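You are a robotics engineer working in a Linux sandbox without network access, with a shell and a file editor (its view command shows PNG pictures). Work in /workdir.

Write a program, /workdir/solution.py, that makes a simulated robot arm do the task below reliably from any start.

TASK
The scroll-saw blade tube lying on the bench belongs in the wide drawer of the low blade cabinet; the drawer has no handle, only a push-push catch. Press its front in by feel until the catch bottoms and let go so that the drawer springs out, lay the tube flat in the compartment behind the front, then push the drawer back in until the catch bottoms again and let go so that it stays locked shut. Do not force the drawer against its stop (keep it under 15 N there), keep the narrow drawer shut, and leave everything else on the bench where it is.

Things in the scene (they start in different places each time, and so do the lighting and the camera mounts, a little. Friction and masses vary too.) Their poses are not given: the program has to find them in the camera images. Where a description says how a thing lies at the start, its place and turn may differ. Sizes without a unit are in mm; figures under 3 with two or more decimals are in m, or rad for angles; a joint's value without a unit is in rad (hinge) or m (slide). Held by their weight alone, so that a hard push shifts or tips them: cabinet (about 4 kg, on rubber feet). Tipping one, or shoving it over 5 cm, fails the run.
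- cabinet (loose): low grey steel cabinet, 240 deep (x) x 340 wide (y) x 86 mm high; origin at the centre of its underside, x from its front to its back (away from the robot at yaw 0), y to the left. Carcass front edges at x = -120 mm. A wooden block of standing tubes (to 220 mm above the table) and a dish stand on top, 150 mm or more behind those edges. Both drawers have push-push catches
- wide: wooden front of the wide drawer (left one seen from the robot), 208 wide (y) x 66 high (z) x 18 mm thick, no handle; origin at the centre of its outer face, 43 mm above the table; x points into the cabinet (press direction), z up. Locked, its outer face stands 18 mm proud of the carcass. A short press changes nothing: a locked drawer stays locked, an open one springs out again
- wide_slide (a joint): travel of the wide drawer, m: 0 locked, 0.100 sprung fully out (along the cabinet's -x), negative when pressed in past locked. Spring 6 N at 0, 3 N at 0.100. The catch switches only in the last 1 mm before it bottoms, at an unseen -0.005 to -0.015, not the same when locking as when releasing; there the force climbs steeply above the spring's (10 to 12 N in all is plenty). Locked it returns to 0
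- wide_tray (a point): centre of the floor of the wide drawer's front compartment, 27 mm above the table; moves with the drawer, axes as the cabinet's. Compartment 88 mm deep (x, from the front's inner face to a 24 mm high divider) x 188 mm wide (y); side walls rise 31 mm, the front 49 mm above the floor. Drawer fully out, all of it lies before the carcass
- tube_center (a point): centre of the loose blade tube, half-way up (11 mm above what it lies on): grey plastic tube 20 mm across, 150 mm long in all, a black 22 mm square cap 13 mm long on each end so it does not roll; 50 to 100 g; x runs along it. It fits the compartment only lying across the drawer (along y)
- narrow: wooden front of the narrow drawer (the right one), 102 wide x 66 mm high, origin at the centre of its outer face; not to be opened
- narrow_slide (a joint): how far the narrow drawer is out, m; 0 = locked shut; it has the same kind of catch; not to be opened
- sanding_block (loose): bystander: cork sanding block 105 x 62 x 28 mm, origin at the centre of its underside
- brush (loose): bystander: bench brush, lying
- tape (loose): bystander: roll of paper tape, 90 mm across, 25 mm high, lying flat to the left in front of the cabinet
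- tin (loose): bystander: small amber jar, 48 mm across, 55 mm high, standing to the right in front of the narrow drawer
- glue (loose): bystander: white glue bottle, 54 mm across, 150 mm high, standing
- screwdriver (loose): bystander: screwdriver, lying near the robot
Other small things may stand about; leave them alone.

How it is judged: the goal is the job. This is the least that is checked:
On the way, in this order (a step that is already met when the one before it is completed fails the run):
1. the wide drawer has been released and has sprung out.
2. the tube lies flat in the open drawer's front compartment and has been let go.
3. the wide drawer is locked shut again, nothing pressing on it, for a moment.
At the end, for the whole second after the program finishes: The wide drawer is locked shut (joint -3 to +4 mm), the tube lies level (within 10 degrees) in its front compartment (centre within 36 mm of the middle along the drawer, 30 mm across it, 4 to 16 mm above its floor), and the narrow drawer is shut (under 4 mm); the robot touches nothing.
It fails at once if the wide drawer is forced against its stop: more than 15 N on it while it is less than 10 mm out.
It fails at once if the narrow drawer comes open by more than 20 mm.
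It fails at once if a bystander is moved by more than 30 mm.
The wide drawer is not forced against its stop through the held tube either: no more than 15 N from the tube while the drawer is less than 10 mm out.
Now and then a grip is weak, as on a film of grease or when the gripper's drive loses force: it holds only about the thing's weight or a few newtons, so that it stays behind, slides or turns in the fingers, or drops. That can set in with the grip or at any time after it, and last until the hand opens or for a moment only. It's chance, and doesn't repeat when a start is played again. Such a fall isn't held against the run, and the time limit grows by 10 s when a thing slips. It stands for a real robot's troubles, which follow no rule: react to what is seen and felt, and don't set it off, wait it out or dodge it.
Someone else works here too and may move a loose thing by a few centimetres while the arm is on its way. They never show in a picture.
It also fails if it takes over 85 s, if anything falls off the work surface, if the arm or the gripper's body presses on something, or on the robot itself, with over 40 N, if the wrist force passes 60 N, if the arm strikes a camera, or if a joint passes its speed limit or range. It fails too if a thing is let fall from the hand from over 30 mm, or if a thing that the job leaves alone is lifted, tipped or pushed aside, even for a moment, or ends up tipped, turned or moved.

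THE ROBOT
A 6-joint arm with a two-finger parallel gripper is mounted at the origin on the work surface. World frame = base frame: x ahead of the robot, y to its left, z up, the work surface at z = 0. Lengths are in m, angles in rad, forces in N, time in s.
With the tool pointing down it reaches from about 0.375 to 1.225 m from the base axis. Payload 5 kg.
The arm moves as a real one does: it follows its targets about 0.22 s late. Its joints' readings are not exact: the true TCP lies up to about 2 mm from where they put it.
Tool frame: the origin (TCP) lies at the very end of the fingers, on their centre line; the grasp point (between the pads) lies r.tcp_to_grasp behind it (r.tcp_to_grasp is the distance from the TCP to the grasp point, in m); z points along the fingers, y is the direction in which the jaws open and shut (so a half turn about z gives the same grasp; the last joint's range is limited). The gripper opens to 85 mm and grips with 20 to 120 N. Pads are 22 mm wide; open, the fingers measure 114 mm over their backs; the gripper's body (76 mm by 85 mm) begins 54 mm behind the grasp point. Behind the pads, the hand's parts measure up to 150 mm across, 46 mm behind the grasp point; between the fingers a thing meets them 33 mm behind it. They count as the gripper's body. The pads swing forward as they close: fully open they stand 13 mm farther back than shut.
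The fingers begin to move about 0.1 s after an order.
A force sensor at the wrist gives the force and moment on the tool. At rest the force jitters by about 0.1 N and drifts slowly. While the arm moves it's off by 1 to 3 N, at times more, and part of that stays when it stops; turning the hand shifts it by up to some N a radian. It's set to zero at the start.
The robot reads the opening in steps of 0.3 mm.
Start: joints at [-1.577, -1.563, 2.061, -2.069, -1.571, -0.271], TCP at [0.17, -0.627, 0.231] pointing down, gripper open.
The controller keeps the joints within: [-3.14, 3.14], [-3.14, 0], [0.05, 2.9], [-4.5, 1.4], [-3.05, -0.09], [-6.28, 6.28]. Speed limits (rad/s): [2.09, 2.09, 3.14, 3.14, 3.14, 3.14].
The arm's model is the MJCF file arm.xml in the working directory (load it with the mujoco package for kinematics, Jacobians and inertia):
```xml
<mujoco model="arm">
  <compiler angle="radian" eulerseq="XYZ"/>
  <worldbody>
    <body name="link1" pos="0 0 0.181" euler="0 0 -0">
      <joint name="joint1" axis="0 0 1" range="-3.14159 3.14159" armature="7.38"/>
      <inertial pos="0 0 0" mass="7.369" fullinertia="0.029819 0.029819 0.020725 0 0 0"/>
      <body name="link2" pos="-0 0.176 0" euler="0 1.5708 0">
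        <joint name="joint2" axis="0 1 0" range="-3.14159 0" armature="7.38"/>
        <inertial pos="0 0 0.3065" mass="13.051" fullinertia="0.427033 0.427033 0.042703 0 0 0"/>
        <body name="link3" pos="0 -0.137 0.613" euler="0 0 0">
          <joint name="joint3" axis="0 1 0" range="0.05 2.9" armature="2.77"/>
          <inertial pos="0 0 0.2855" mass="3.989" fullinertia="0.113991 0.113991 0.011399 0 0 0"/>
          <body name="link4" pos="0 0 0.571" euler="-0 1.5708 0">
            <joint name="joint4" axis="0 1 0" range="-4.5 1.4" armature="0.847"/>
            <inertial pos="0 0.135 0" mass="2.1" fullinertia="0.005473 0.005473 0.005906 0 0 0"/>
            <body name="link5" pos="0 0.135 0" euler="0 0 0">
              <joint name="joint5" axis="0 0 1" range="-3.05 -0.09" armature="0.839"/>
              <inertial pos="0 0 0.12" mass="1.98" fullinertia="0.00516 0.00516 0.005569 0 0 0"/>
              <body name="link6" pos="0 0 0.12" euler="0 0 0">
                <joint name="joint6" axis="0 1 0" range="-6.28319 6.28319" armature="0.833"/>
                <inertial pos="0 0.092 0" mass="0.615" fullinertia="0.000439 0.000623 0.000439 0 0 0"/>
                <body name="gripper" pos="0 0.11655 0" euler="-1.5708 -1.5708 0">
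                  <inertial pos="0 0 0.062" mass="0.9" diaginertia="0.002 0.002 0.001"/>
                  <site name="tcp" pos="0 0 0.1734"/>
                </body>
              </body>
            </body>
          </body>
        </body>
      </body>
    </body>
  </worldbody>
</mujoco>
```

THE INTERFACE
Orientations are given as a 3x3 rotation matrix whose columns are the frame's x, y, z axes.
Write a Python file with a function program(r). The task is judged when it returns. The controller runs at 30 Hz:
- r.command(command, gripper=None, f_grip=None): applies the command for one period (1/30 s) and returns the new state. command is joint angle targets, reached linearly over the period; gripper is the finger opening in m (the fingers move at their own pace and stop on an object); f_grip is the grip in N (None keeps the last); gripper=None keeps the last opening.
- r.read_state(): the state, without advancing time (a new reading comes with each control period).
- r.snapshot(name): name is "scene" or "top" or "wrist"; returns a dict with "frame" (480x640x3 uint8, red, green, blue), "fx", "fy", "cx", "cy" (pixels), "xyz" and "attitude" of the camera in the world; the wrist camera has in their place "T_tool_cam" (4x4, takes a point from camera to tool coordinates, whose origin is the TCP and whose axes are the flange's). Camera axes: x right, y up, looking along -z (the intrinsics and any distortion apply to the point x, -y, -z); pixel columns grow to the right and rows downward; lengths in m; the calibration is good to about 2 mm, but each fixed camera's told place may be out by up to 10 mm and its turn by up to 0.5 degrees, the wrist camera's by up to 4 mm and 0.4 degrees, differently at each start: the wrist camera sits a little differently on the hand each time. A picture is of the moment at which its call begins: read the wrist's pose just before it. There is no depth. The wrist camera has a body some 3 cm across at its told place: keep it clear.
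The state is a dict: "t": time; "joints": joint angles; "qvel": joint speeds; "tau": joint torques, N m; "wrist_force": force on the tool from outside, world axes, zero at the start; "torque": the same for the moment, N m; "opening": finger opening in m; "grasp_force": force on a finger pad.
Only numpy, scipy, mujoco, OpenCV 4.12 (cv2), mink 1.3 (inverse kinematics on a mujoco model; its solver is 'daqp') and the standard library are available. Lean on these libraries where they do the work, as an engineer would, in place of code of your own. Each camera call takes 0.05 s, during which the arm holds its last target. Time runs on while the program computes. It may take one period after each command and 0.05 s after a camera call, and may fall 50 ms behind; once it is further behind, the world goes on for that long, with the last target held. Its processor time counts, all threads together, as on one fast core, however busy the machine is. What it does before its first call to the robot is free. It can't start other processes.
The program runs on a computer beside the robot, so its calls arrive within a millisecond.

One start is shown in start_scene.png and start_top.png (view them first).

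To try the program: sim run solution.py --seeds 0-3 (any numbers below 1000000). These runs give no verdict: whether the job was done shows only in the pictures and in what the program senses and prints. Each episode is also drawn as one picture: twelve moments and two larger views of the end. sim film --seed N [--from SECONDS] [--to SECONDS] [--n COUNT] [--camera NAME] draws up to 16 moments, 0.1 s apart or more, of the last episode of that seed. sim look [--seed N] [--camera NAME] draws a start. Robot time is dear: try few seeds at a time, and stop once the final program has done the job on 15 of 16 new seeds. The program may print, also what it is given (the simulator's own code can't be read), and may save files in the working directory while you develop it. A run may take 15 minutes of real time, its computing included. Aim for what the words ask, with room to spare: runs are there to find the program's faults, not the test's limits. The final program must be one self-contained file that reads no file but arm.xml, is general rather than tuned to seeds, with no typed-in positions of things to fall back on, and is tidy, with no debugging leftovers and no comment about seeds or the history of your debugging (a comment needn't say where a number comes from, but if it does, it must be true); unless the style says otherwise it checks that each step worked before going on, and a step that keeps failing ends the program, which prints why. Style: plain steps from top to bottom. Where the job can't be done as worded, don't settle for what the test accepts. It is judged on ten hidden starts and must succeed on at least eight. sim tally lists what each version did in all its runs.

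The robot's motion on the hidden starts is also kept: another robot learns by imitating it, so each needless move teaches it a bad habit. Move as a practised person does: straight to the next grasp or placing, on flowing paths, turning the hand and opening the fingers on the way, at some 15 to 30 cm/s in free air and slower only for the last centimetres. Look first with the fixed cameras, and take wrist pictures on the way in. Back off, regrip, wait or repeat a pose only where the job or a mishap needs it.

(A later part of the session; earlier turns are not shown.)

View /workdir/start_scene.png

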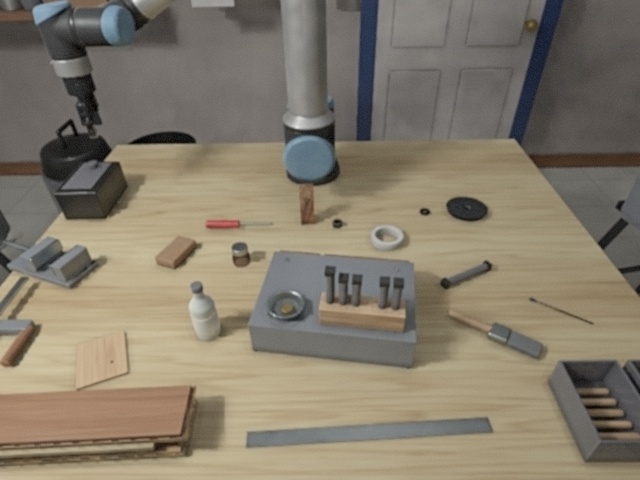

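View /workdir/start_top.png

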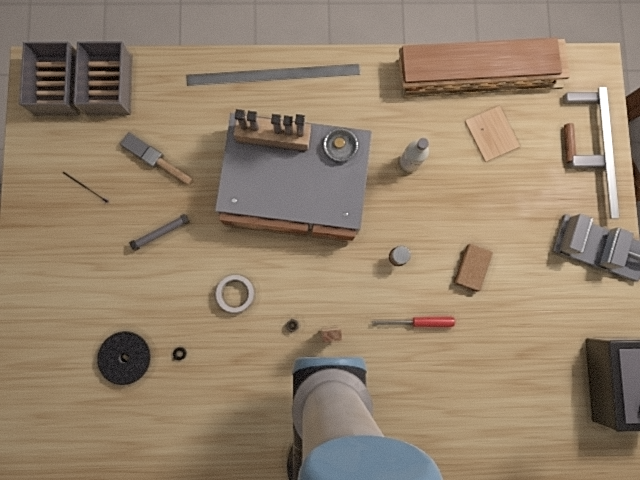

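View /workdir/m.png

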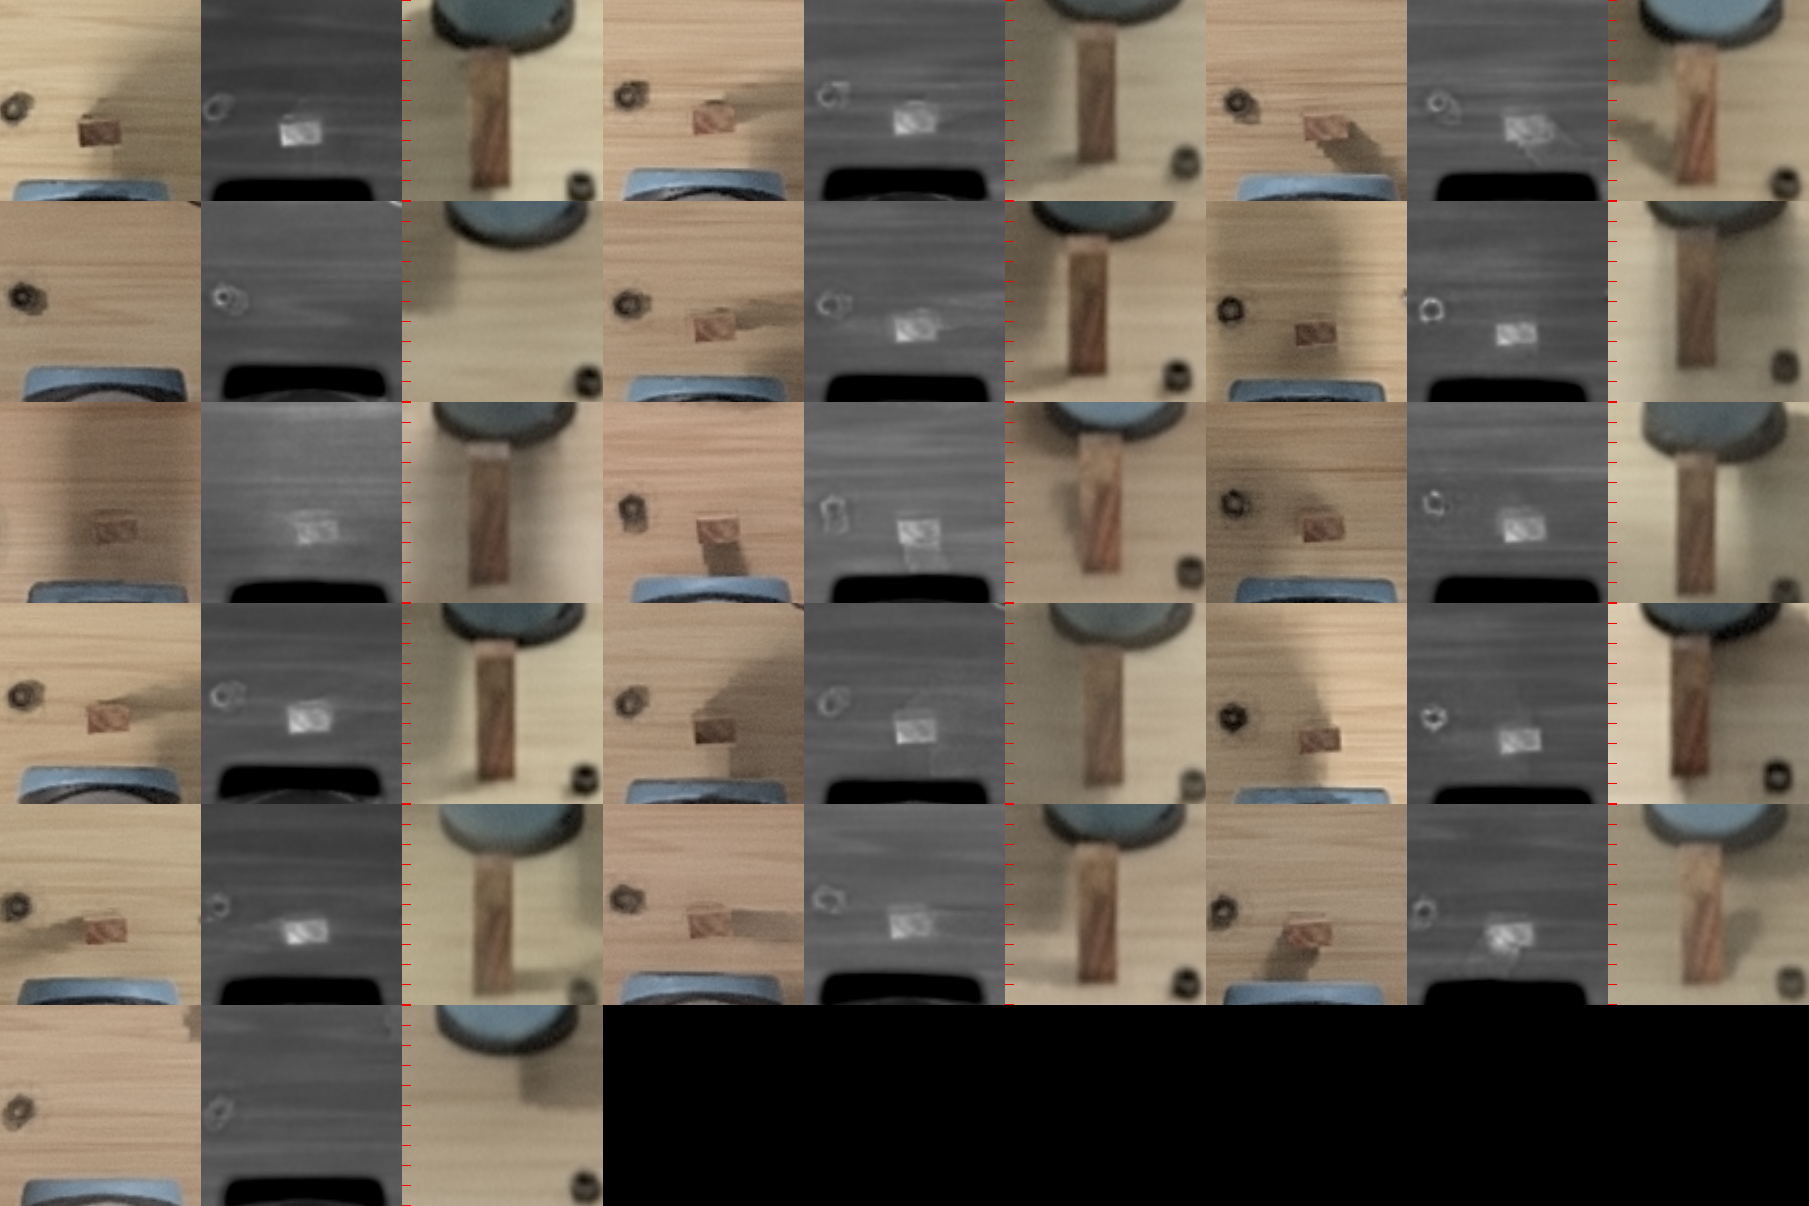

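```bash
cd /workdir; cat > solution.py <<'E'
"""Put the blade tube into the cabinet's wide push-push drawer and lock the drawer again.

A thing's pose is (x, y, yaw) on the bench. The hand's pose is (x, y, z, yaw, tilt, lean):
tilt swings the fingers about the jaw axis towards the camera's side, lean rolls them sideways.
"""
import itertools

import cv2
import mink
import mujoco
import numpy as np
from scipy.spatial.transform import Rotation

cv2.setNumThreads(1)

DT = 1 / 30
UP = np.array([0.0, 0.0, 1.0])

# The drawer, in the frame of its front: origin on the outer face, x into the cabinet.
FRONT_IN_CABINET = (-0.138, 0.056)
TRAVEL = 0.100
FRONT_TOP, TRAY_FLOOR, CABINET_TOP = 0.076, 0.027, 0.086
LAY_X = 0.064                       # where the fingers have most room in the compartment
SOLIDS = np.array([                 # x from, x to, y from, y to, top; drawer fully out
    (0.000, 0.018, -0.104, 0.104, FRONT_TOP),
    (0.018, 0.118, -0.098, 0.098, TRAY_FLOOR),
    (0.018, 0.118, 0.094, 0.098, 0.058),            # side walls
    (0.018, 0.118, -0.098, -0.094, 0.058),
    (0.106, 0.110, -0.094, 0.094, 0.051),           # divider
    (0.100, 0.118, -0.216, -0.114, FRONT_TOP),      # narrow front
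    (0.118, 0.358, -0.226, 0.114, CABINET_TOP),
    (0.268, 0.358, -0.226, 0.114, 0.220)])          # things on the cabinet

TUBE_AXIS = 0.011                   # above what the tube lies on
TUBE_BODY, TUBE_END = 0.062, 0.075  # from the tube's centre to a cap, and to its end

CRUISE, HOP = 0.18, 0.135           # fingertip heights: across the bench, across the drawer
GRIP_FORCE = 40.0
GRIP_DEPTH = 0.005                  # fingertips past the tube's axis
OPEN_TO_GRIP, OPEN_TO_RELEASE = 0.044, 0.028
PRESS_HEIGHT, PRESS_TILT = 0.064, np.radians(5)
PRESS_STANDOFF = 0.021              # TCP before the front: half a pad's width and 10 mm
CATCH_FORCE = 9.0                   # turn back here; the arm's lag adds about 2 N


class Failure(Exception):
    """A step keeps failing."""


class Mishap(Exception):
    """The tube left the fingers, or is not where it was expected."""


# ---------------------------------------------------------------- geometry

def turn(yaw):
    return np.array([[np.cos(yaw), -np.sin(yaw)], [np.sin(yaw), np.cos(yaw)]])


def shifted(pose, x, y=0.0):
    """The pose moved along its own axes."""
    return np.array([*(pose[:2] + turn(pose[2]) @ (x, y)), pose[2]])


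def local(pose, xy):
    """World points in the frame of the pose."""
    return (xy - pose[:2]) @ turn(pose[2])


def nearest(angle, to, period=np.pi):
    """The angle, give or take whole periods, that is closest to another."""
    return to + (angle - to + period / 2) % period - period / 2


def attitude(hand):
    return Rotation.from_euler("ZYX", [hand[3], -hand[4], np.pi + hand[5]]).as_matrix()


def spread(half, step):
    count = round(half / step)
    return np.arange(-count, count + 1) * step


def square(centre, half, step):
    return centre[:2] + np.stack(np.meshgrid(*[spread(half, step)] * 2), -1).reshape(-1, 2)


def resting(tube, front):
    """Height of the centre and slope of a tube that has settled on the bench or the cabinet."""
    along = spread(TUBE_END, 0.003)
    x, y = local(front, tube[:2] + along[:, None] * turn(tube[2])[:, 0]).T[:, :, None]
    x0, x1, y0, y1, top = SOLIDS.T
    ground = np.max(top * ((x0 <= x) & (x <= x1) & (y0 <= y) & (y <= y1)), axis=1)
    slopes = spread(0.7, 0.02)
    heights = np.max(ground - slopes[:, None] * along, axis=1)
    best = np.argmin(heights + 1e-4 * np.abs(slopes))
    return heights[best] + TUBE_AXIS, slopes[best]


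def in_compartment(tube, front):
    """Whether both ends of the tube are within the compartment's walls."""
    ends = np.array([shifted(tube, end)[:2] for end in (-TUBE_END, TUBE_END)])
    return bool(np.all(np.abs(local(front, ends) - (0.062, 0.0)) < (0.040, 0.098)))


# ---------------------------------------------------------------- seeing

class View:
    """A picture that can be read at world points.

    Its three layers are warmth, log(red / blue), redness, log(red / green), and log brightness.
    Whatever the light, grey things have no warmth, the bench has some, and the drawer fronts
    are redder than the bench.
    """
    FINGER_ROW = 290                # the fingers fill the wrist picture below this row

    def __init__(self, shot, tool=None):
        self.tool = tool
        if tool is None:
            rotation, self.origin = shot["attitude"], shot["xyz"]
        else:
            camera = tool @ shot["T_tool_cam"]
            rotation, self.origin = camera[:3, :3], camera[:3, 3]
        lens = np.array([[shot["fx"], 0, shot["cx"]], [0, shot["fy"], shot["cy"]], [0, 0, 1]])
        self.projection = lens @ np.diag([1, -1, -1]) @ rotation.T
        logs = cv2.log(cv2.GaussianBlur(shot["frame"].astype(np.float32), (3, 3), 0.8) + 8)
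        self.layers = cv2.transform(logs, np.array([[1.0, 0, -1], [1, -1, 0], [0, 1, 0]]))

    def read(self, places, offsets=np.zeros((1, 3)), rows=None):
        """The layers at each place plus each offset; NaN outside the picture's first rows."""
        a = (self.projection @ (places - self.origin).T).astype(np.float32)
        b = (self.projection @ offsets.T).astype(np.float32)
        u, v, w = a[:, None, :] + b[:, :, None]
        values = cv2.remap(self.layers[:rows], u / w, v / w, cv2.INTER_LINEAR,
                           borderValue=(np.nan,) * 3)
        return np.moveaxis(values, -1, 0)


def ramp(value, low, high):
    """0 at low, 1 at high, and 0 for what is not in the picture."""
    return np.fmin(np.fmax((value - low) / (high - low), 0), 1)


def greyness(warmth):
    return ramp(warmth, 0.24, 0.10)


def best_pose(match, centres, yaws):
    """Score and pose of the best match, averaged over near ties next to it."""
    scores = np.array([match(centres, yaw) for yaw in yaws])
    i, j = np.unravel_index(np.argmax(scores), scores.shape)
    beside = np.outer(np.abs(yaws - yaws[i]) < 0.14,
                      np.linalg.norm(centres - centres[j], axis=1) < 0.009)
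    weights = beside * np.exp((scores - scores[i, j]) / 0.02)
    weights /= weights.sum()
    return scores[i, j], np.array([*(weights.sum(0) @ centres), weights.sum(1) @ yaws])


def lifted(xy, z):
    return np.column_stack([xy, np.broadcast_to(z, len(xy))])


def find_cabinet(view):
    """The cabinet's top is a grey rectangle with wood around it."""
    outline = np.array([(x, y, 0, np.sign(y)) for x in spread(0.09, 0.03) for y in (-0.17, 0.17)]
                       + [(x, y, np.sign(x), 0) for y in spread(0.15, 0.05) for x in (-0.12, 0.12)])

    def match(gap):
        def scores(centres, yaw):
            inside, outside = (
                greyness(view.read(lifted(centres, CABINET_TOP), lifted(
                    (outline[:, :2] + side * outline[:, 2:]) @ turn(yaw).T, 0))[0])
                for side in (-gap, gap))
            return np.mean(inside * (1 - outside), axis=0)
        return scores

    reach = square(np.array([0.8, 0.0]), 0.42, 0.02)
    _, pose = best_pose(match(0.018), reach, spread(0.6, 0.1))
    _, pose = best_pose(match(0.006), square(pose, 0.024, 0.004), pose[2] + spread(0.12, 0.03))
    score, pose = best_pose(match(0.002), square(pose, 0.006, 0.001), pose[2] + spread(0.03, 0.01))
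    return pose if score > 0.4 else None


def find_front(view, guess):
    """The wide front's top face near the guess: a red strip, with grey behind it."""
    def match(gap):
        edge = [(0, y, 1, 0) for y in spread(0.096, 0.016)]
        ends = [(x, y, 0, -np.sign(y)) for y in (-0.104, 0.104) for x in (0.006, 0.012)]
        outline = np.array(edge + ends)
        points = np.vstack([outline[:, :2] + gap * outline[:, 2:],
                            outline[:, :2] - gap * outline[:, 2:],
                            outline[:len(edge), :2] + (0.042, 0)])

        def scores(centres, yaw):
            red = view.read(lifted(centres, FRONT_TOP), lifted(points @ turn(yaw).T, 0),
                            View.FINGER_ROW)[1]
            inside, outside, behind = np.split(red, [len(outline), 2 * len(outline)])
            step = ramp(inside - outside, 0.02, 0.16)
            long_edge = np.mean(step[:len(edge)] * ramp(behind, 0.16, 0.08), axis=0)
            return np.sqrt(long_edge * step[len(edge):].mean(axis=0))
        return scores

    _, pose = best_pose(match(0.006), square(guess, 0.054, 0.006), guess[2] + spread(0.25, 0.05))
    _, pose = best_pose(match(0.0025), square(pose, 0.008, 0.002), pose[2] + spread(0.06, 0.02))
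    score, pose = best_pose(match(0.001), square(pose, 0.003, 0.001), pose[2] + spread(0.024, 0.008))
    return pose if score > 0.2 else None


def tube_match(view, height, slope, gap):
    """Scores for a grey bar that stands out along both sides and has a dark cap at both ends."""
    stations = spread(0.05, 0.025)
    sides = [(x, sign * (0.010 + side), 0) for side in (-gap, gap) for sign in (-1, 1)
             for x in stations]
    spine = [(x, 0, 0.006) for x in stations]
    ends = [(sign * x, 0, 0.008) for x in (TUBE_BODY - gap, TUBE_BODY + gap, TUBE_END - gap,
                                           TUBE_END + gap + 0.002) for sign in (-1, 1)]
    points = np.array(sides + spine + ends)
    pitch = Rotation.from_euler("Y", -np.arctan(slope)).as_matrix()
    points = points @ pitch.T

    def contrast(a, b):
        return np.tanh(np.nan_to_num(np.abs(a[0] - b[0]) / 0.2 + np.abs(a[2] - b[2]) / 0.6))

    def scores(centres, yaw):
        seen = view.read(lifted(centres, height), lifted(points[:, :2] @ turn(yaw).T, points[:, 2]))
        inside, outside, top, body, cap, tip, beyond = np.split(seen, [10, 20, 25, 27, 29, 31], 1)
        grey = greyness(top[0]).mean(0) * greyness(inside[0]).mean(0)
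        even = ramp(top[2].std(0), 0.5, 0.15)
        flanks = contrast(inside, outside).reshape(2, 5, -1).mean(1)
        caps = (0.65 * ramp(body[2] - np.maximum(cap[2], tip[2]), 0.0, 0.45)
                + 0.35 * contrast(tip, beyond))
        return grey * even * np.sqrt(flanks.prod(0) * caps.prod(0))
    return scores


def find_tube(view, centres, yaws, heights, front):
    """The best tube with its centre at one of the heights: (score, pose)."""
    found = [(0.0, None)]
    for height in heights:
        grey = centres[greyness(view.read(lifted(centres, height))[0, 0]) > 0.5]
        if len(grey) == 0:
            continue
        _, pose = best_pose(tube_match(view, height, 0, 0.005), grey, yaws)
        for half, step, gap in ((0.010, 0.002, 0.0035), (0.003, 0.001, 0.002)):
            score, pose = best_pose(tube_match(view, *resting(pose, front), gap),
                                    square(pose, half, step), pose[2] + spread(half, step) * 12)
        found.append((score, pose))
    return max(found, key=lambda f: f[0])


def find_tube_near(view, guess, front):
    score, pose = find_tube(view, square(guess, 0.064, 0.004), guess[2] + spread(0.6, 0.1),
                            [resting(guess, front)[0]], front)
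    return pose if score > 0.3 else None


def find_tube_on_bench(view, front):
    centres = square(np.array([0.45, 0.0]), 0.62, 0.005)
    centres = centres[np.abs(np.hypot(*centres.T) - 0.7) < 0.38]
    on_cabinet = np.abs(local(front, centres) - (0.238, -0.056)) < (0.12, 0.17)
    score, pose = find_tube(view, centres[~on_cabinet.all(1)][:32000],
                            np.arange(0, np.pi, 0.13), [TUBE_AXIS], front)
    return pose if score > 0.3 else None


def find_standing(view, cabinet):
    """(x, y, height) of the glue bottle, the jar and the like: small, round, grey or white."""
    cell, xs, ys = 0.004, 0.6 + spread(0.36, 0.004), spread(0.6, 0.004)
    cells = np.stack(np.meshgrid(xs, ys), -1).reshape(-1, 2)
    warmth = view.read(lifted(np.outer(xs, (1, 0)), 0.055), np.outer(ys, (0, 1, 0)))[0]
    on_cabinet = (np.abs(local(cabinet, cells)) < (0.135, 0.18)).all(1).reshape(warmth.shape)
    grey = ((greyness(warmth) > 0.4) & ~on_cabinet).astype(np.uint8)
    stout = cv2.morphologyEx(grey, cv2.MORPH_OPEN,
                             cv2.getStructuringElement(cv2.MORPH_ELLIPSE, (10, 10)))
    _, _, stats, centres = cv2.connectedComponentsWithStats(stout)
    areas = stats[:, cv2.CC_STAT_AREA] * cell ** 2
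    return [(xs[0] + u * cell, ys[0] + v * cell, 0.150 if area > 0.0024 else 0.055)
            for (u, v), area in zip(centres, areas) if area < 0.007]


def held_offset(view, expected):
    """How far the held tube's centre is along the tool's x, from where its visible cap begins."""
    x = np.arange(0.018, 0.125, 0.001)
    spine = np.column_stack([x, 0 * x, 0 * x - GRIP_DEPTH - 0.010])
    light = view.read(spine @ view.tool[:3, :3].T + view.tool[:3, 3])[2, 0]
    darkening = np.nan_to_num(light[:-4] - light[4:])
    offsets = x[2:-2] - TUBE_BODY
    if np.abs(darkening[np.abs(offsets - expected) < 0.009]).max(initial=0) > 0.15:
        return expected
    steps = offsets[darkening > 0.3]
    return steps[0] + 0.002 if len(steps) else expected


# ---------------------------------------------------------------- moving

class Arm:
    """Streams the hand along the sum of overlapping smooth moves."""

    def __init__(self, robot, model):
        self.robot = robot
        self.commanded, self.measured = mink.Configuration(model), mink.Configuration(model)
        self.task = mink.FrameTask("tcp", "site", position_cost=1.0, orientation_cost=0.3)
        self.state = robot.read_state()
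        self.commanded.update(self.state["joints"])
        tool = self.tool()
        self.goal = np.array([*tool[:3, 3], np.arctan2(tool[1, 0], tool[0, 0]), 0.0, 0.0])
        self.moves = []
        self.opening = None
        self.holding = False

    @property
    def now(self):
        return self.state["t"]

    def tool(self):
        self.measured.update(self.state["joints"])
        return self.measured.get_transform_frame_to_world("tcp", "site").as_matrix()

    def look(self):
        self.state = self.robot.read_state()
        view = View(self.robot.snapshot("wrist"), self.tool())
        self.state = self.robot.read_state()
        return view

    def move(self, change, speed=0.28, ease=0.55):
        """Add a move that eases in and out, and return the time at which it ends."""
        size = max(np.linalg.norm(change[:3]), 0.18 * np.abs(change[3:]).max())
        run = max(size / speed, min(ease, 0.2 + 2 * np.sqrt(size)))
        ease = min(ease, run)
        self.moves.append((self.now, run, ease, change))
        self.goal = self.goal + change
        return self.now + run + ease

    def move_over(self, hand, **pace):
        """Move to the hand pose, leaving the height as it is."""
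        return self.move((hand - self.goal) * (1, 1, 0, 1, 1, 1), **pace)

    def move_to_height(self, z, **pace):
        return self.move(np.array([0, 0, z - self.goal[2], 0, 0, 0]), **pace)

    def halt(self):
        self.goal, self.moves = self.target(self.now), []

    def target(self, t):
        def eased(elapsed, ease):
            u = np.clip(elapsed / ease, 0, 1)
            return ease * (u ** 3 - u ** 4 / 2) + max(elapsed - ease, 0)

        hand = self.goal.copy()
        for start, run, ease, change in self.moves:
            hand -= change * (1 - (eased(t - start, ease) - eased(t - start - run, ease)) / run)
        return hand

    def step(self):
        hand = self.target(self.now + DT)
        self.moves = [m for m in self.moves if sum(m[:3]) > self.now + DT]
        self.task.set_target(mink.SE3.from_rotation_and_translation(
            mink.SO3.from_matrix(attitude(hand)), hand[:3]))
        for _ in range(3):
            velocity = mink.solve_ik(self.commanded, [self.task], 1.0, "daqp", damping=1e-8)
            self.commanded.integrate_inplace(velocity, 1.0)
        self.state = self.robot.command(self.commanded.q, self.opening, GRIP_FORCE)
        if self.holding and self.state["opening"] < 0.012:
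            self.holding = False
            raise Mishap("the tube slipped out of the fingers")

    def run_until(self, t):
        while self.now < t:
            self.step()

    def run_for(self, seconds):
        self.run_until(self.now + seconds)

    def rise(self, z):
        """Start up towards a height and return once the hand is free to move sideways."""
        if self.goal[2] < z:
            self.move_to_height(z, speed=0.25, ease=0.45)
        while self.target(self.now)[2] < min(z - 0.01, 0.085):
            self.step()

    def finish_descent(self):
        """Run the moves to their end. If the hand meets something, back up and return False."""
        free = self.state["wrist_force"][2]
        while self.moves:
            self.step()
            if self.state["wrist_force"][2] - free > 9.0:
                self.halt()
                self.goal[2] = self.tool()[2, 3] + 0.002
                return False
        return True


def reach(arm, pose, hand_for, find, name, height=CRUISE, opening=None):
    """Arc over to a thing and down to it, steering by wrist pictures. Returns its pose and the
    last picture. If it is lost from sight or has moved at the last moment, pause above it."""
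    for _ in range(5):
        arm.rise(height)
        if opening is not None:
            arm.opening = opening
        arrival = arm.move_over(hand_for(pose))
        arm.run_until(arrival - 0.35)
        arm.move_to_height(hand_for(pose)[2], speed=0.17, ease=0.6)
        arm.run_until(arrival - 0.2)
        lowest_look = max(0.105, arm.goal[2] + 0.04)
        in_time, sightings = True, []
        while in_time and (len(sightings) < 2 or arm.target(arm.now + 0.05)[2] > lowest_look):
            view = arm.look()
            seen = find(view, pose)
            sightings.append(seen is not None)
            if seen is not None:
                pose = seen
                change = hand_for(pose) - arm.goal
                corrected = arm.move(change, speed=0.15, ease=0.3)
                in_time = (np.linalg.norm(change * (1, 1, 0, 0.08, 0.08, 0.08)) < 0.008
                           or arm.target(corrected)[2] > lowest_look - 0.02)
            arm.run_for(0.18)
        if in_time and any(sightings[-2:]):
            if arm.finish_descent():
                return pose, view
        else:
            arm.halt()
    raise Mishap(f"could not get down to {name}")


# ---------------------------------------------------------------- the drawer

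def reach_front(arm, front, height):
    """Bring the shut fingers down just before the drawer front."""
    def hand_for(pose):
        x, y, yaw = shifted(pose, -PRESS_STANDOFF)
        return np.array([x, y, PRESS_HEIGHT, nearest(yaw, arm.goal[3], 2 * np.pi), PRESS_TILT, 0])

    return reach(arm, front, hand_for, find_front, "the drawer front", height, opening=0.0)


def work_catch(arm, front, travel, force):
    """Push the drawer in by its travel, on by feel until the catch bottoms, and let go.
    Returns whether it is locked afterwards."""
    inward = np.array([*turn(front[2])[:, 0], 0.0])
    start, tare = arm.goal[:3] @ inward, None
    locked_at, speed = None, 0.0

    def push():
        """The pads share the push and read it without drift; the wrist sensor backs them up."""
        return max(2 * arm.state["grasp_force"], (tare - arm.state["wrist_force"]) @ inward - 2.0)

    def depth():
        return arm.tool()[:3, 3] @ inward

    arm.run_for(0.15)
    tare = arm.state["wrist_force"]
    while locked_at is None or push() < (force if depth() > locked_at else 12.5):
        commanded = arm.goal[:3] @ inward
        if commanded - start > travel + 0.045:
            raise Failure("the drawer's stop was not felt where it should be")
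        if locked_at is None and push() > 1.2:
            locked_at = depth() + travel
        if locked_at is None:
            speed = 0.03 if travel else 0.013
        else:
            braking = np.sqrt(2 * 0.25 * max(locked_at + 0.0005 - commanded - speed * DT, 0))
            speed = max(0.005, min(0.11, speed + 0.3 * DT, braking))
            # Give way vertically, so that friction on the front adds nothing to the push.
            arm.goal[2] += 0.00025 * DT * np.clip((arm.state["wrist_force"] - tare)[2] + 1, -6, 6)
        arm.goal[:3] += speed * DT * inward
        arm.step()

    # Cancel the lag at once, then withdraw: a released drawer follows the fingers out.
    arm.goal[:3] += (depth() - arm.goal[:3] @ inward) * inward
    arm.move(np.array([*(-0.045 * inward), 0, 0, 0]), ease=0.5)
    followed, rise_at = False, arm.now + 0.45
    while arm.target(arm.now)[2] < 0.085:
        if arm.now > rise_at and arm.goal[2] < HOP:
            arm.move_to_height(HOP, speed=0.25, ease=0.45)
        arm.step()
        followed |= depth() < locked_at - 0.004 and 2 * arm.state["grasp_force"] > 1.0
    if followed:
        return False
    arm.run_for(0.6)
    shut = shifted(front, travel)
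    seen = find_front(arm.look(), shut)
    return seen is not None and abs(local(shut, seen[:2])[0]) < 0.008


# ---------------------------------------------------------------- the tube

def hand_outline():
    """Points on the fingers, their links, the body and the camera, in the tool frame."""
    half = OPEN_TO_GRIP / 2
    slices = [(0.000, 0.011, half + 0.008), (0.020, 0.011, half + 0.014),   # back, half x, half y
              (0.037, 0.013, half + 0.015), (0.050, 0.019, half + 0.033),
              (0.075, 0.019, 0.061), (0.098, 0.019, 0.068),
              (0.073, 0.038, 0.043), (0.110, 0.038, 0.043), (0.150, 0.045, 0.045)]
    points = [(i * x, j * y, -back) for back, x, y in slices for i in (-1, 0, 1) for j in (-1, 1)]
    points += [(x, y, -0.125) for x in (0.06, 0.095) for y in (-0.018, 0.018)]
    return np.array(points)


HAND = hand_outline()


def clearance(hand, front, standing):
    """Least distance from the hand to the cabinet, the open drawer and the standing things."""
    points = hand[:3] + HAND @ attitude(hand).T
    x, y, z = *local(front, points[:, :2]).T[:, :, None], points[:, 2:]
    x0, x1, y0, y1, top = np.delete(SOLIDS, 1, axis=0).T
    gaps = [np.max([x0 - x, x - x1, y0 - y, y - y1, z - top], axis=0).min()]
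    for *centre, height in standing:
        sideways = np.linalg.norm(points[:, :2] - centre, axis=1) - 0.040
        gaps.append(np.maximum(sideways, points[:, 2] - height).min())
    return min(gaps)


def plan_grip(tube, front, standing, yaw_now):
    """The plainest grip that has room: (hand pose, tube centre along the tool's x)."""
    height, slope = resting(tube, front)
    yaw = nearest(tube[2], yaw_now)
    other = nearest(yaw + np.pi, front[2], 2 * np.pi)
    options = []
    for yaw, offset, lean in itertools.product((yaw, other), (0, -0.015, 0.015, -0.03, 0.03),
                                               (0, -0.17, 0.17)):
        hand = np.array([*tube[:2], height, yaw, np.arctan(slope) * np.cos(yaw - tube[2]), lean])
        hand[:3] += attitude(hand) @ (-offset, 0, GRIP_DEPTH - 0.008 * abs(lean))
        cost = (max(0.012 - clearance(hand, front, standing), 0) + 0.1 * abs(offset)
                + 0.015 * abs(lean) + 0.002 * abs(yaw - yaw_now))
        options.append((cost, hand, offset))
        if cost < 0.0033:
            break
    return min(options, key=lambda option: option[0])[1:]


def pick_up(arm, tube, front, standing):
    """Grip the tube; returns where its centre is along the tool's x."""
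    def hand_for(pose):
        return plan_grip(pose, front, standing, arm.goal[3])[0]

    tube, _ = reach(arm, tube, hand_for, lambda view, pose: find_tube_near(view, pose, front),
                    "the tube", opening=OPEN_TO_GRIP)
    offset = plan_grip(tube, front, standing, arm.goal[3])[1]
    arm.run_for(0.1)
    arm.opening = 0.0
    arm.run_for(0.45)
    if not 0.012 < arm.state["opening"] < 0.026:
        raise Mishap("the fingers did not close on the tube")
    arm.holding = True
    return offset


def lay_in(arm, front, offset):
    """Lower the tube across the compartment until it touches the floor, and let go."""
    on_floor = TRAY_FLOOR + TUBE_AXIS - GRIP_DEPTH

    def hand_for(pose):
        yaw = nearest(pose[2] + np.pi / 2, arm.goal[3])
        x, y = shifted(pose, LAY_X)[:2] - offset * turn(yaw)[:, 0]
        return np.array([x, y, on_floor + 0.003, yaw, 0, 0])

    def find(view, pose):
        nonlocal offset
        offset = held_offset(view, offset)
        return find_front(view, pose)

    front, _ = reach(arm, front, hand_for, find, "the compartment")
    lifts = [arm.state["wrist_force"][2]]
    while arm.tool()[2, 3] > on_floor - 0.003 and lifts[-1] - min(lifts[-4:]) < 2.0:
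        arm.goal[2] -= 0.008 * DT
        arm.step()
        lifts.append(arm.state["wrist_force"][2])
    arm.goal[2] = arm.tool()[2, 3]
    arm.holding, arm.opening = False, OPEN_TO_RELEASE
    arm.run_for(0.3)
    if arm.state["opening"] < OPEN_TO_RELEASE - 0.005:
        raise Failure("the fingers did not open in the compartment")
    return front


def find_lost_tube(arm, front):
    """Look down from above the place of the mishap, then with the fixed cameras."""
    here = np.array([*arm.tool()[:2, 3], 0, arm.target(arm.now)[3], 0, 0])
    arm.halt()
    for height in (CRUISE + 0.02, CRUISE + 0.14):
        arm.rise(height)
        arm.opening = OPEN_TO_GRIP
        arm.run_until(arm.move_over(here))
        arm.run_for(0.4)
        score, tube = find_tube(arm.look(), square(here, height - 0.02, 0.005),
                                np.arange(0, np.pi, 0.13), [0.011, 0.038, 0.065, 0.097], front)
        if score > 0.3:
            return tube
        for camera in ("top", "scene"):
            tube = find_tube_on_bench(View(arm.robot.snapshot(camera)), front)
            if tube is not None:
                return tube
    raise Failure("the tube is nowhere to be seen")


# ---------------------------------------------------------------- the job

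def stow_tube(robot):
    arm = Arm(robot, mujoco.MjModel.from_xml_path("arm.xml"))

    # 1. Find everything from above.
    top = View(robot.snapshot("top"))
    cabinet = find_cabinet(top)
    if cabinet is None:
        raise Failure("the cabinet is not in sight")
    front = shifted(cabinet, *FRONT_IN_CABINET)
    standing = find_standing(top, cabinet)
    tube = find_tube_on_bench(top, shifted(front, -TRAVEL))
    if tube is None:
        tube = find_tube_on_bench(View(robot.snapshot("scene")), shifted(front, -TRAVEL))
    if tube is None:
        raise Failure("the tube is not in sight")
    arm.state = robot.read_state()

    # 2. Release the drawer.
    for attempt in range(3):
        front, _ = reach_front(arm, front, HOP)
        if not work_catch(arm, front, 0.0, CATCH_FORCE + 0.7 * attempt):
            break
        print("the drawer stayed locked")
    else:
        raise Failure("the catch does not release")
    front = shifted(front, -TRAVEL)

    # 3. Lay the tube in the compartment, and see it there on the way to the drawer front.
    for attempt in range(5):
        try:
            if not in_compartment(tube, front):
                offset = pick_up(arm, tube, front, standing)
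                front = lay_in(arm, front, offset)
            front, view = reach_front(arm, front, HOP)
            tube = find_tube_near(view, shifted(front, LAY_X) + (0, 0, np.pi / 2), front)
            if tube is None or not in_compartment(tube, front):
                raise Mishap("the tube is not lying in the compartment")
            break
        except Mishap as mishap:
            print(mishap)
            if arm.holding:
                raise
            tube = find_lost_tube(arm, front)
    else:
        raise Failure("the tube could not be laid in the compartment")

    # 4. Lock the drawer.
    for attempt in range(3):
        if work_catch(arm, front, TRAVEL, CATCH_FORCE + 0.7 * attempt):
            break
        print("the drawer did not stay locked")
        front, _ = reach_front(arm, front, HOP)
    else:
        raise Failure("the catch does not lock")


def program(r):
    try:
        stow_tube(r)
        print("done: the tube is in the drawer and the drawer is locked")
    except (Failure, Mishap) as reason:
        print("stopped:", reason)
E
cat > t4.py <<'E'
from solution import *
import pickle,time
np.set_printoptions(suppress=True,precision=4,linewidth=200)
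for i in range(16):
    d=pickle.load(open(f'data/s{i}.pkl','rb')); t=time.time(); v=View(d['top'])
    c=find_cabinet(v); t1=time.time(); f=shifted(shifted(c,*FRONT_IN_CABINET),-.1); u=find_tube_on_bench(v,f); t2=time.time()
    st=find_standing(v,c)
    s=View(d['scene']); u2=find_tube_on_bench(s,f)
    t3=time.time(); g=plan_grip(u,f,st,c[2]) if u is not None else None; t4=time.time()
    sc=tube_match(v,.011,0,.002)(u[None,:2],u[2]) if u is not None else 0
    print(i,c,u,sc,u2,'t',round(t1-t,3),round(t2-t1,3),round(t4-t3,3)); print('     ',np.round(st,3).tolist(),g,clearance(g[0],f,st) if g else 0)
cab,tube,log,pics=pickle.load(open('data/ex.pkl','rb'))
f0=shifted(cab,*FRONT_IN_CABINET); f1=shifted(f0,-.1)
for i,(tag,n,t,T,s) in enumerate(pics):
    if n!='wrist': continue
    t=time.time(); v=View(s,T); t0=time.time(); a=find_front(v,f0 if i<8 else f1); t1=time.time(); b=find_tube(v,square(tube,.064,.004),tube[2]+spread(.6,.1),[.011],f1); t2=time.time()
    print(i,None if a is None else (local(cab,a[:2]),round(a[2],3)),b,held_offset(v,0),held_offset(v,0.02),np.round([t0-t,t1-t0,t2-t1],3))
E
python t4.py
```

```text
0 [0.7228 0.0543 0.1293] None 0 None t 0.03 0.031 0.0
      [[0.512, -0.575, 0.15], [0.765, -0.21, 0.15], [0.729, 0.42, 0.055], [0.27, 0.475, 0.15]] None 0
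1 [ 0.719   0.0446 -0.1525] None 0 None t 0.029 0.026 0.0
      [[0.524, -0.582, 0.15], [0.761, -0.236, 0.15], [0.25, -0.002, 0.15], [0.951, 0.036, 0.15], [0.92, 0.588, 0.055]] None 0
2 [0.6951 0.0119 0.0246] None 0 None t 0.023 0.028 0.0
      [[0.53, -0.588, 0.055], [0.737, -0.284, 0.15], [0.951, -0.021, 0.055], [0.741, 0.36, 0.055], [0.781, 0.392, 0.055], [0.915, 0.587, 0.15]] None 0
3 [ 0.6262  0.0791 -0.126 ] None 0 None t 0.023 0.024 0.0
      [[0.532, -0.583, 0.15], [0.747, -0.306, 0.15], [0.252, -0.004, 0.15], [0.952, 0.136, 0.055], [0.911, 0.592, 0.055]] None 0
4 [ 0.6856  0.0363 -0.0741] None 0 None t 0.03 0.028 0.0
      [[0.516, -0.581, 0.15], [0.642, -0.223, 0.15], [0.913, 0.585, 0.15]] None 0
5 [ 0.6833  0.1606 -0.1401] None 0 None t 0.022 0.026 0.0
      [[0.486, -0.591, 0.055], [0.635, -0.173, 0.15], [0.273, 0.464, 0.15], [0.909, 0.585, 0.15]] None 0
6 [ 0.6315 -0.0307 -0.033 ] None 0 None t 0.026 0.028 0.0
      [[0.548, -0.591, 0.055], [0.711, -0.284, 0.15], [0.95, -0.057, 0.055], [0.272, 0.458, 0.15], [0.905, 0.587, 0.15]] None 0
7 [ 0.6426  0.0975 -0.0781] None 0 None t 0.03 0.028 0.0
      [[0.533, -0.584, 0.15], [0.597, -0.172, 0.055], [0.949, -0.037, 0.15], [0.271, 0.459, 0.15], [0.904, 0.591, 0.055]] None 0
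8 [0.7015 0.0941 0.0818] [ 0.5994 -0.2648  0.6026] [0.3905] None t 0.025 0.028 0.0
      [[0.531, -0.588, 0.055], [0.727, -0.335, 0.15], [0.493, -0.168, 0.055], [0.949, -0.02, 0.15], [0.685, 0.372, 0.055], [0.907, 0.584, 0.15]] (array([ 0.5994, -0.2648,  0.006 ,  0.6026,  0.    ,  0.    ]), 0) 0.0378061034424795
9 [0.6641 0.1352 0.0744] None 0 None t 0.021 0.029 0.0
      [[0.529, -0.581, 0.15], [0.739, -0.278, 0.15], [0.253, 0.002, 0.15], [0.951, 0.095, 0.15]] None 0
10 [ 0.7468  0.0052 -0.1155] None 0 None t 0.026 0.027 0.0
      [[0.516, -0.582, 0.15], [0.738, -0.295, 0.15], [0.95, -0.067, 0.055], [0.274, 0.466, 0.15]] None 0
11 [ 0.6719 -0.0661 -0.1431] [ 0.3438 -0.3725  1.1451] [0.3204] None t 0.023 0.036 0.0
      [[0.512, -0.583, 0.15], [0.691, -0.302, 0.15], [0.268, 0.463, 0.15], [0.905, 0.588, 0.15]] (array([ 0.3438, -0.3725,  0.006 ,  1.1451,  0.    ,  0.    ]), 0) 0.10391128947449227
12 [ 0.7148  0.1443 -0.1046] None 0 None t 0.027 0.031 0.0
      [[0.95, -0.057, 0.055], [0.916, 0.588, 0.15]] None 0
13 [ 0.7573 -0.0002 -0.0741] None 0 None t 0.022 0.025 0.0
      [[0.53, -0.581, 0.15], [0.746, -0.289, 0.15], [0.25, 0.008, 0.15], [0.951, 0.138, 0.15]] None 0
14 [0.6703 0.1227 0.1107] [ 0.578  -0.4199  1.426 ] [0.3973] None t 0.026 0.032 0.0
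      [[0.523, -0.58, 0.15], [0.691, -0.242, 0.15], [0.949, -0.027, 0.15], [0.271, 0.472, 0.15], [0.647, 0.518, 0.15], [0.905, 0.592, 0.055]] (array([ 0.578 , -0.4199,  0.006 ,  1.426 ,  0.    ,  0.    ]), 0) 0.07863611903810916
15 [ 0.6482  0.116  -0.1384] None 0 None t 0.024 0.031 0.0
      [[0.95, -0.047, 0.055], [0.263, 0.498, 0.055], [0.915, 0.59, 0.055]] None 0
0 None (0.0, None) 0 0.02 [0.006 0.006 0.   ]
1 (array([-0.1519,  0.0555]), np.float64(-0.143)) (0.0, None) 0 0.02 [0.001 0.004 0.006]
2 (array([-0.1484,  0.0557]), np.float64(-0.132)) (np.float32(0.059177864), array([0.4498, 0.3269, 1.1697])) 0 -0.008999999999999968 [0.002 0.004 0.006]
3 (array([-0.1479,  0.0556]), np.float64(-0.14)) (np.float32(0.045304045), array([0.4588, 0.3363, 1.3393])) 0 -0.012999999999999972 [0.001 0.005 0.006]
4 (array([-0.1469,  0.0551]), np.float64(-0.139)) (0.0, None) 0 -0.017999999999999974 [0.002 0.007 0.007]
5 (array([-0.1469,  0.0554]), np.float64(-0.143)) (0.0, None) 0 -0.02499999999999998 [0.001 0.005 0.   ]
6 (array([-0.1469,  0.0551]), np.float64(-0.143)) (0.0, None) 0 -0.027999999999999983 [0.001 0.006 0.   ]
7 None (0.0, None) 0 0.02 [0.001 0.006 0.   ]
8 (array([-0.2403,  0.0539]), np.float64(-0.138)) (0.0, None) 0 -0.03199999999999999 [0.002 0.007 0.   ]
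9 (array([-0.247 ,  0.0542]), np.float64(-0.138)) (0.0, None) 0 -0.029999999999999985 [0.003 0.006 0.007]
10 (array([-0.2471,  0.0545]), np.float64(-0.137)) (np.float32(0.0309129), array([0.4393, 0.3212, 0.9668])) -0.030999999999999986 0.02 [0.002 0.006 0.007]
13 None (np.float32(0.8176386), array([0.4747, 0.379 , 1.2736])) 0 -0.03199999999999999 [0.002 0.006 0.007]
14 None (np.float32(0.8130695), array([0.4763, 0.3787, 1.2668])) 0 0.02 [0.002 0.006 0.007]
16 None (np.float32(0.8496966), array([0.4762, 0.3783, 1.2665])) 0 0.02 [0.003 0.006 0.007]
17 None (np.float32(0.8607496), array([0.4758, 0.3776, 1.2665])) 0 0.02 [0.002 0.006 0.007]
18 None (np.float32(0.9045045), array([0.4759, 0.3768, 1.2668])) 0 0.02 [0.002 0.006 0.009]
19 None (np.float32(0.51876587), array([0.4761, 0.3761, 1.2707])) 0 -0.0029999999999999628 [0.002 0.007 0.009]
20 None (np.float32(0.22719412), array([0.4799, 0.3885, 1.2926])) 0 -0.0049999999999999645 [0.001 0.006 0.009]
21 None (np.float32(0.13161108), array([0.4883, 0.3863, 1.2576])) 0 -0.005999999999999965 [0.002 0.006 0.009]
22 None (np.float32(0.21345413), array([0.4868, 0.3619, 1.5016])) 0 -0.005999999999999965 [0.001 0.006 0.008]
23 None (0.0, None) 0 -0.0049999999999999645 [0.001 0.006 0.   ]
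24 (array([-0.2437,  0.0528]), np.float64(-0.126)) (0.0, None) 0 0.02 [0.002 0.006 0.   ]
25 (array([-0.2439,  0.0528]), np.float64(-0.136)) (0.0, None) 0 0.02 [0.001 0.006 0.   ]
26 (array([-0.2436,  0.0528]), np.float64(-0.131)) (0.0, None) 0 0.02 [0.001 0.005 0.   ]
```

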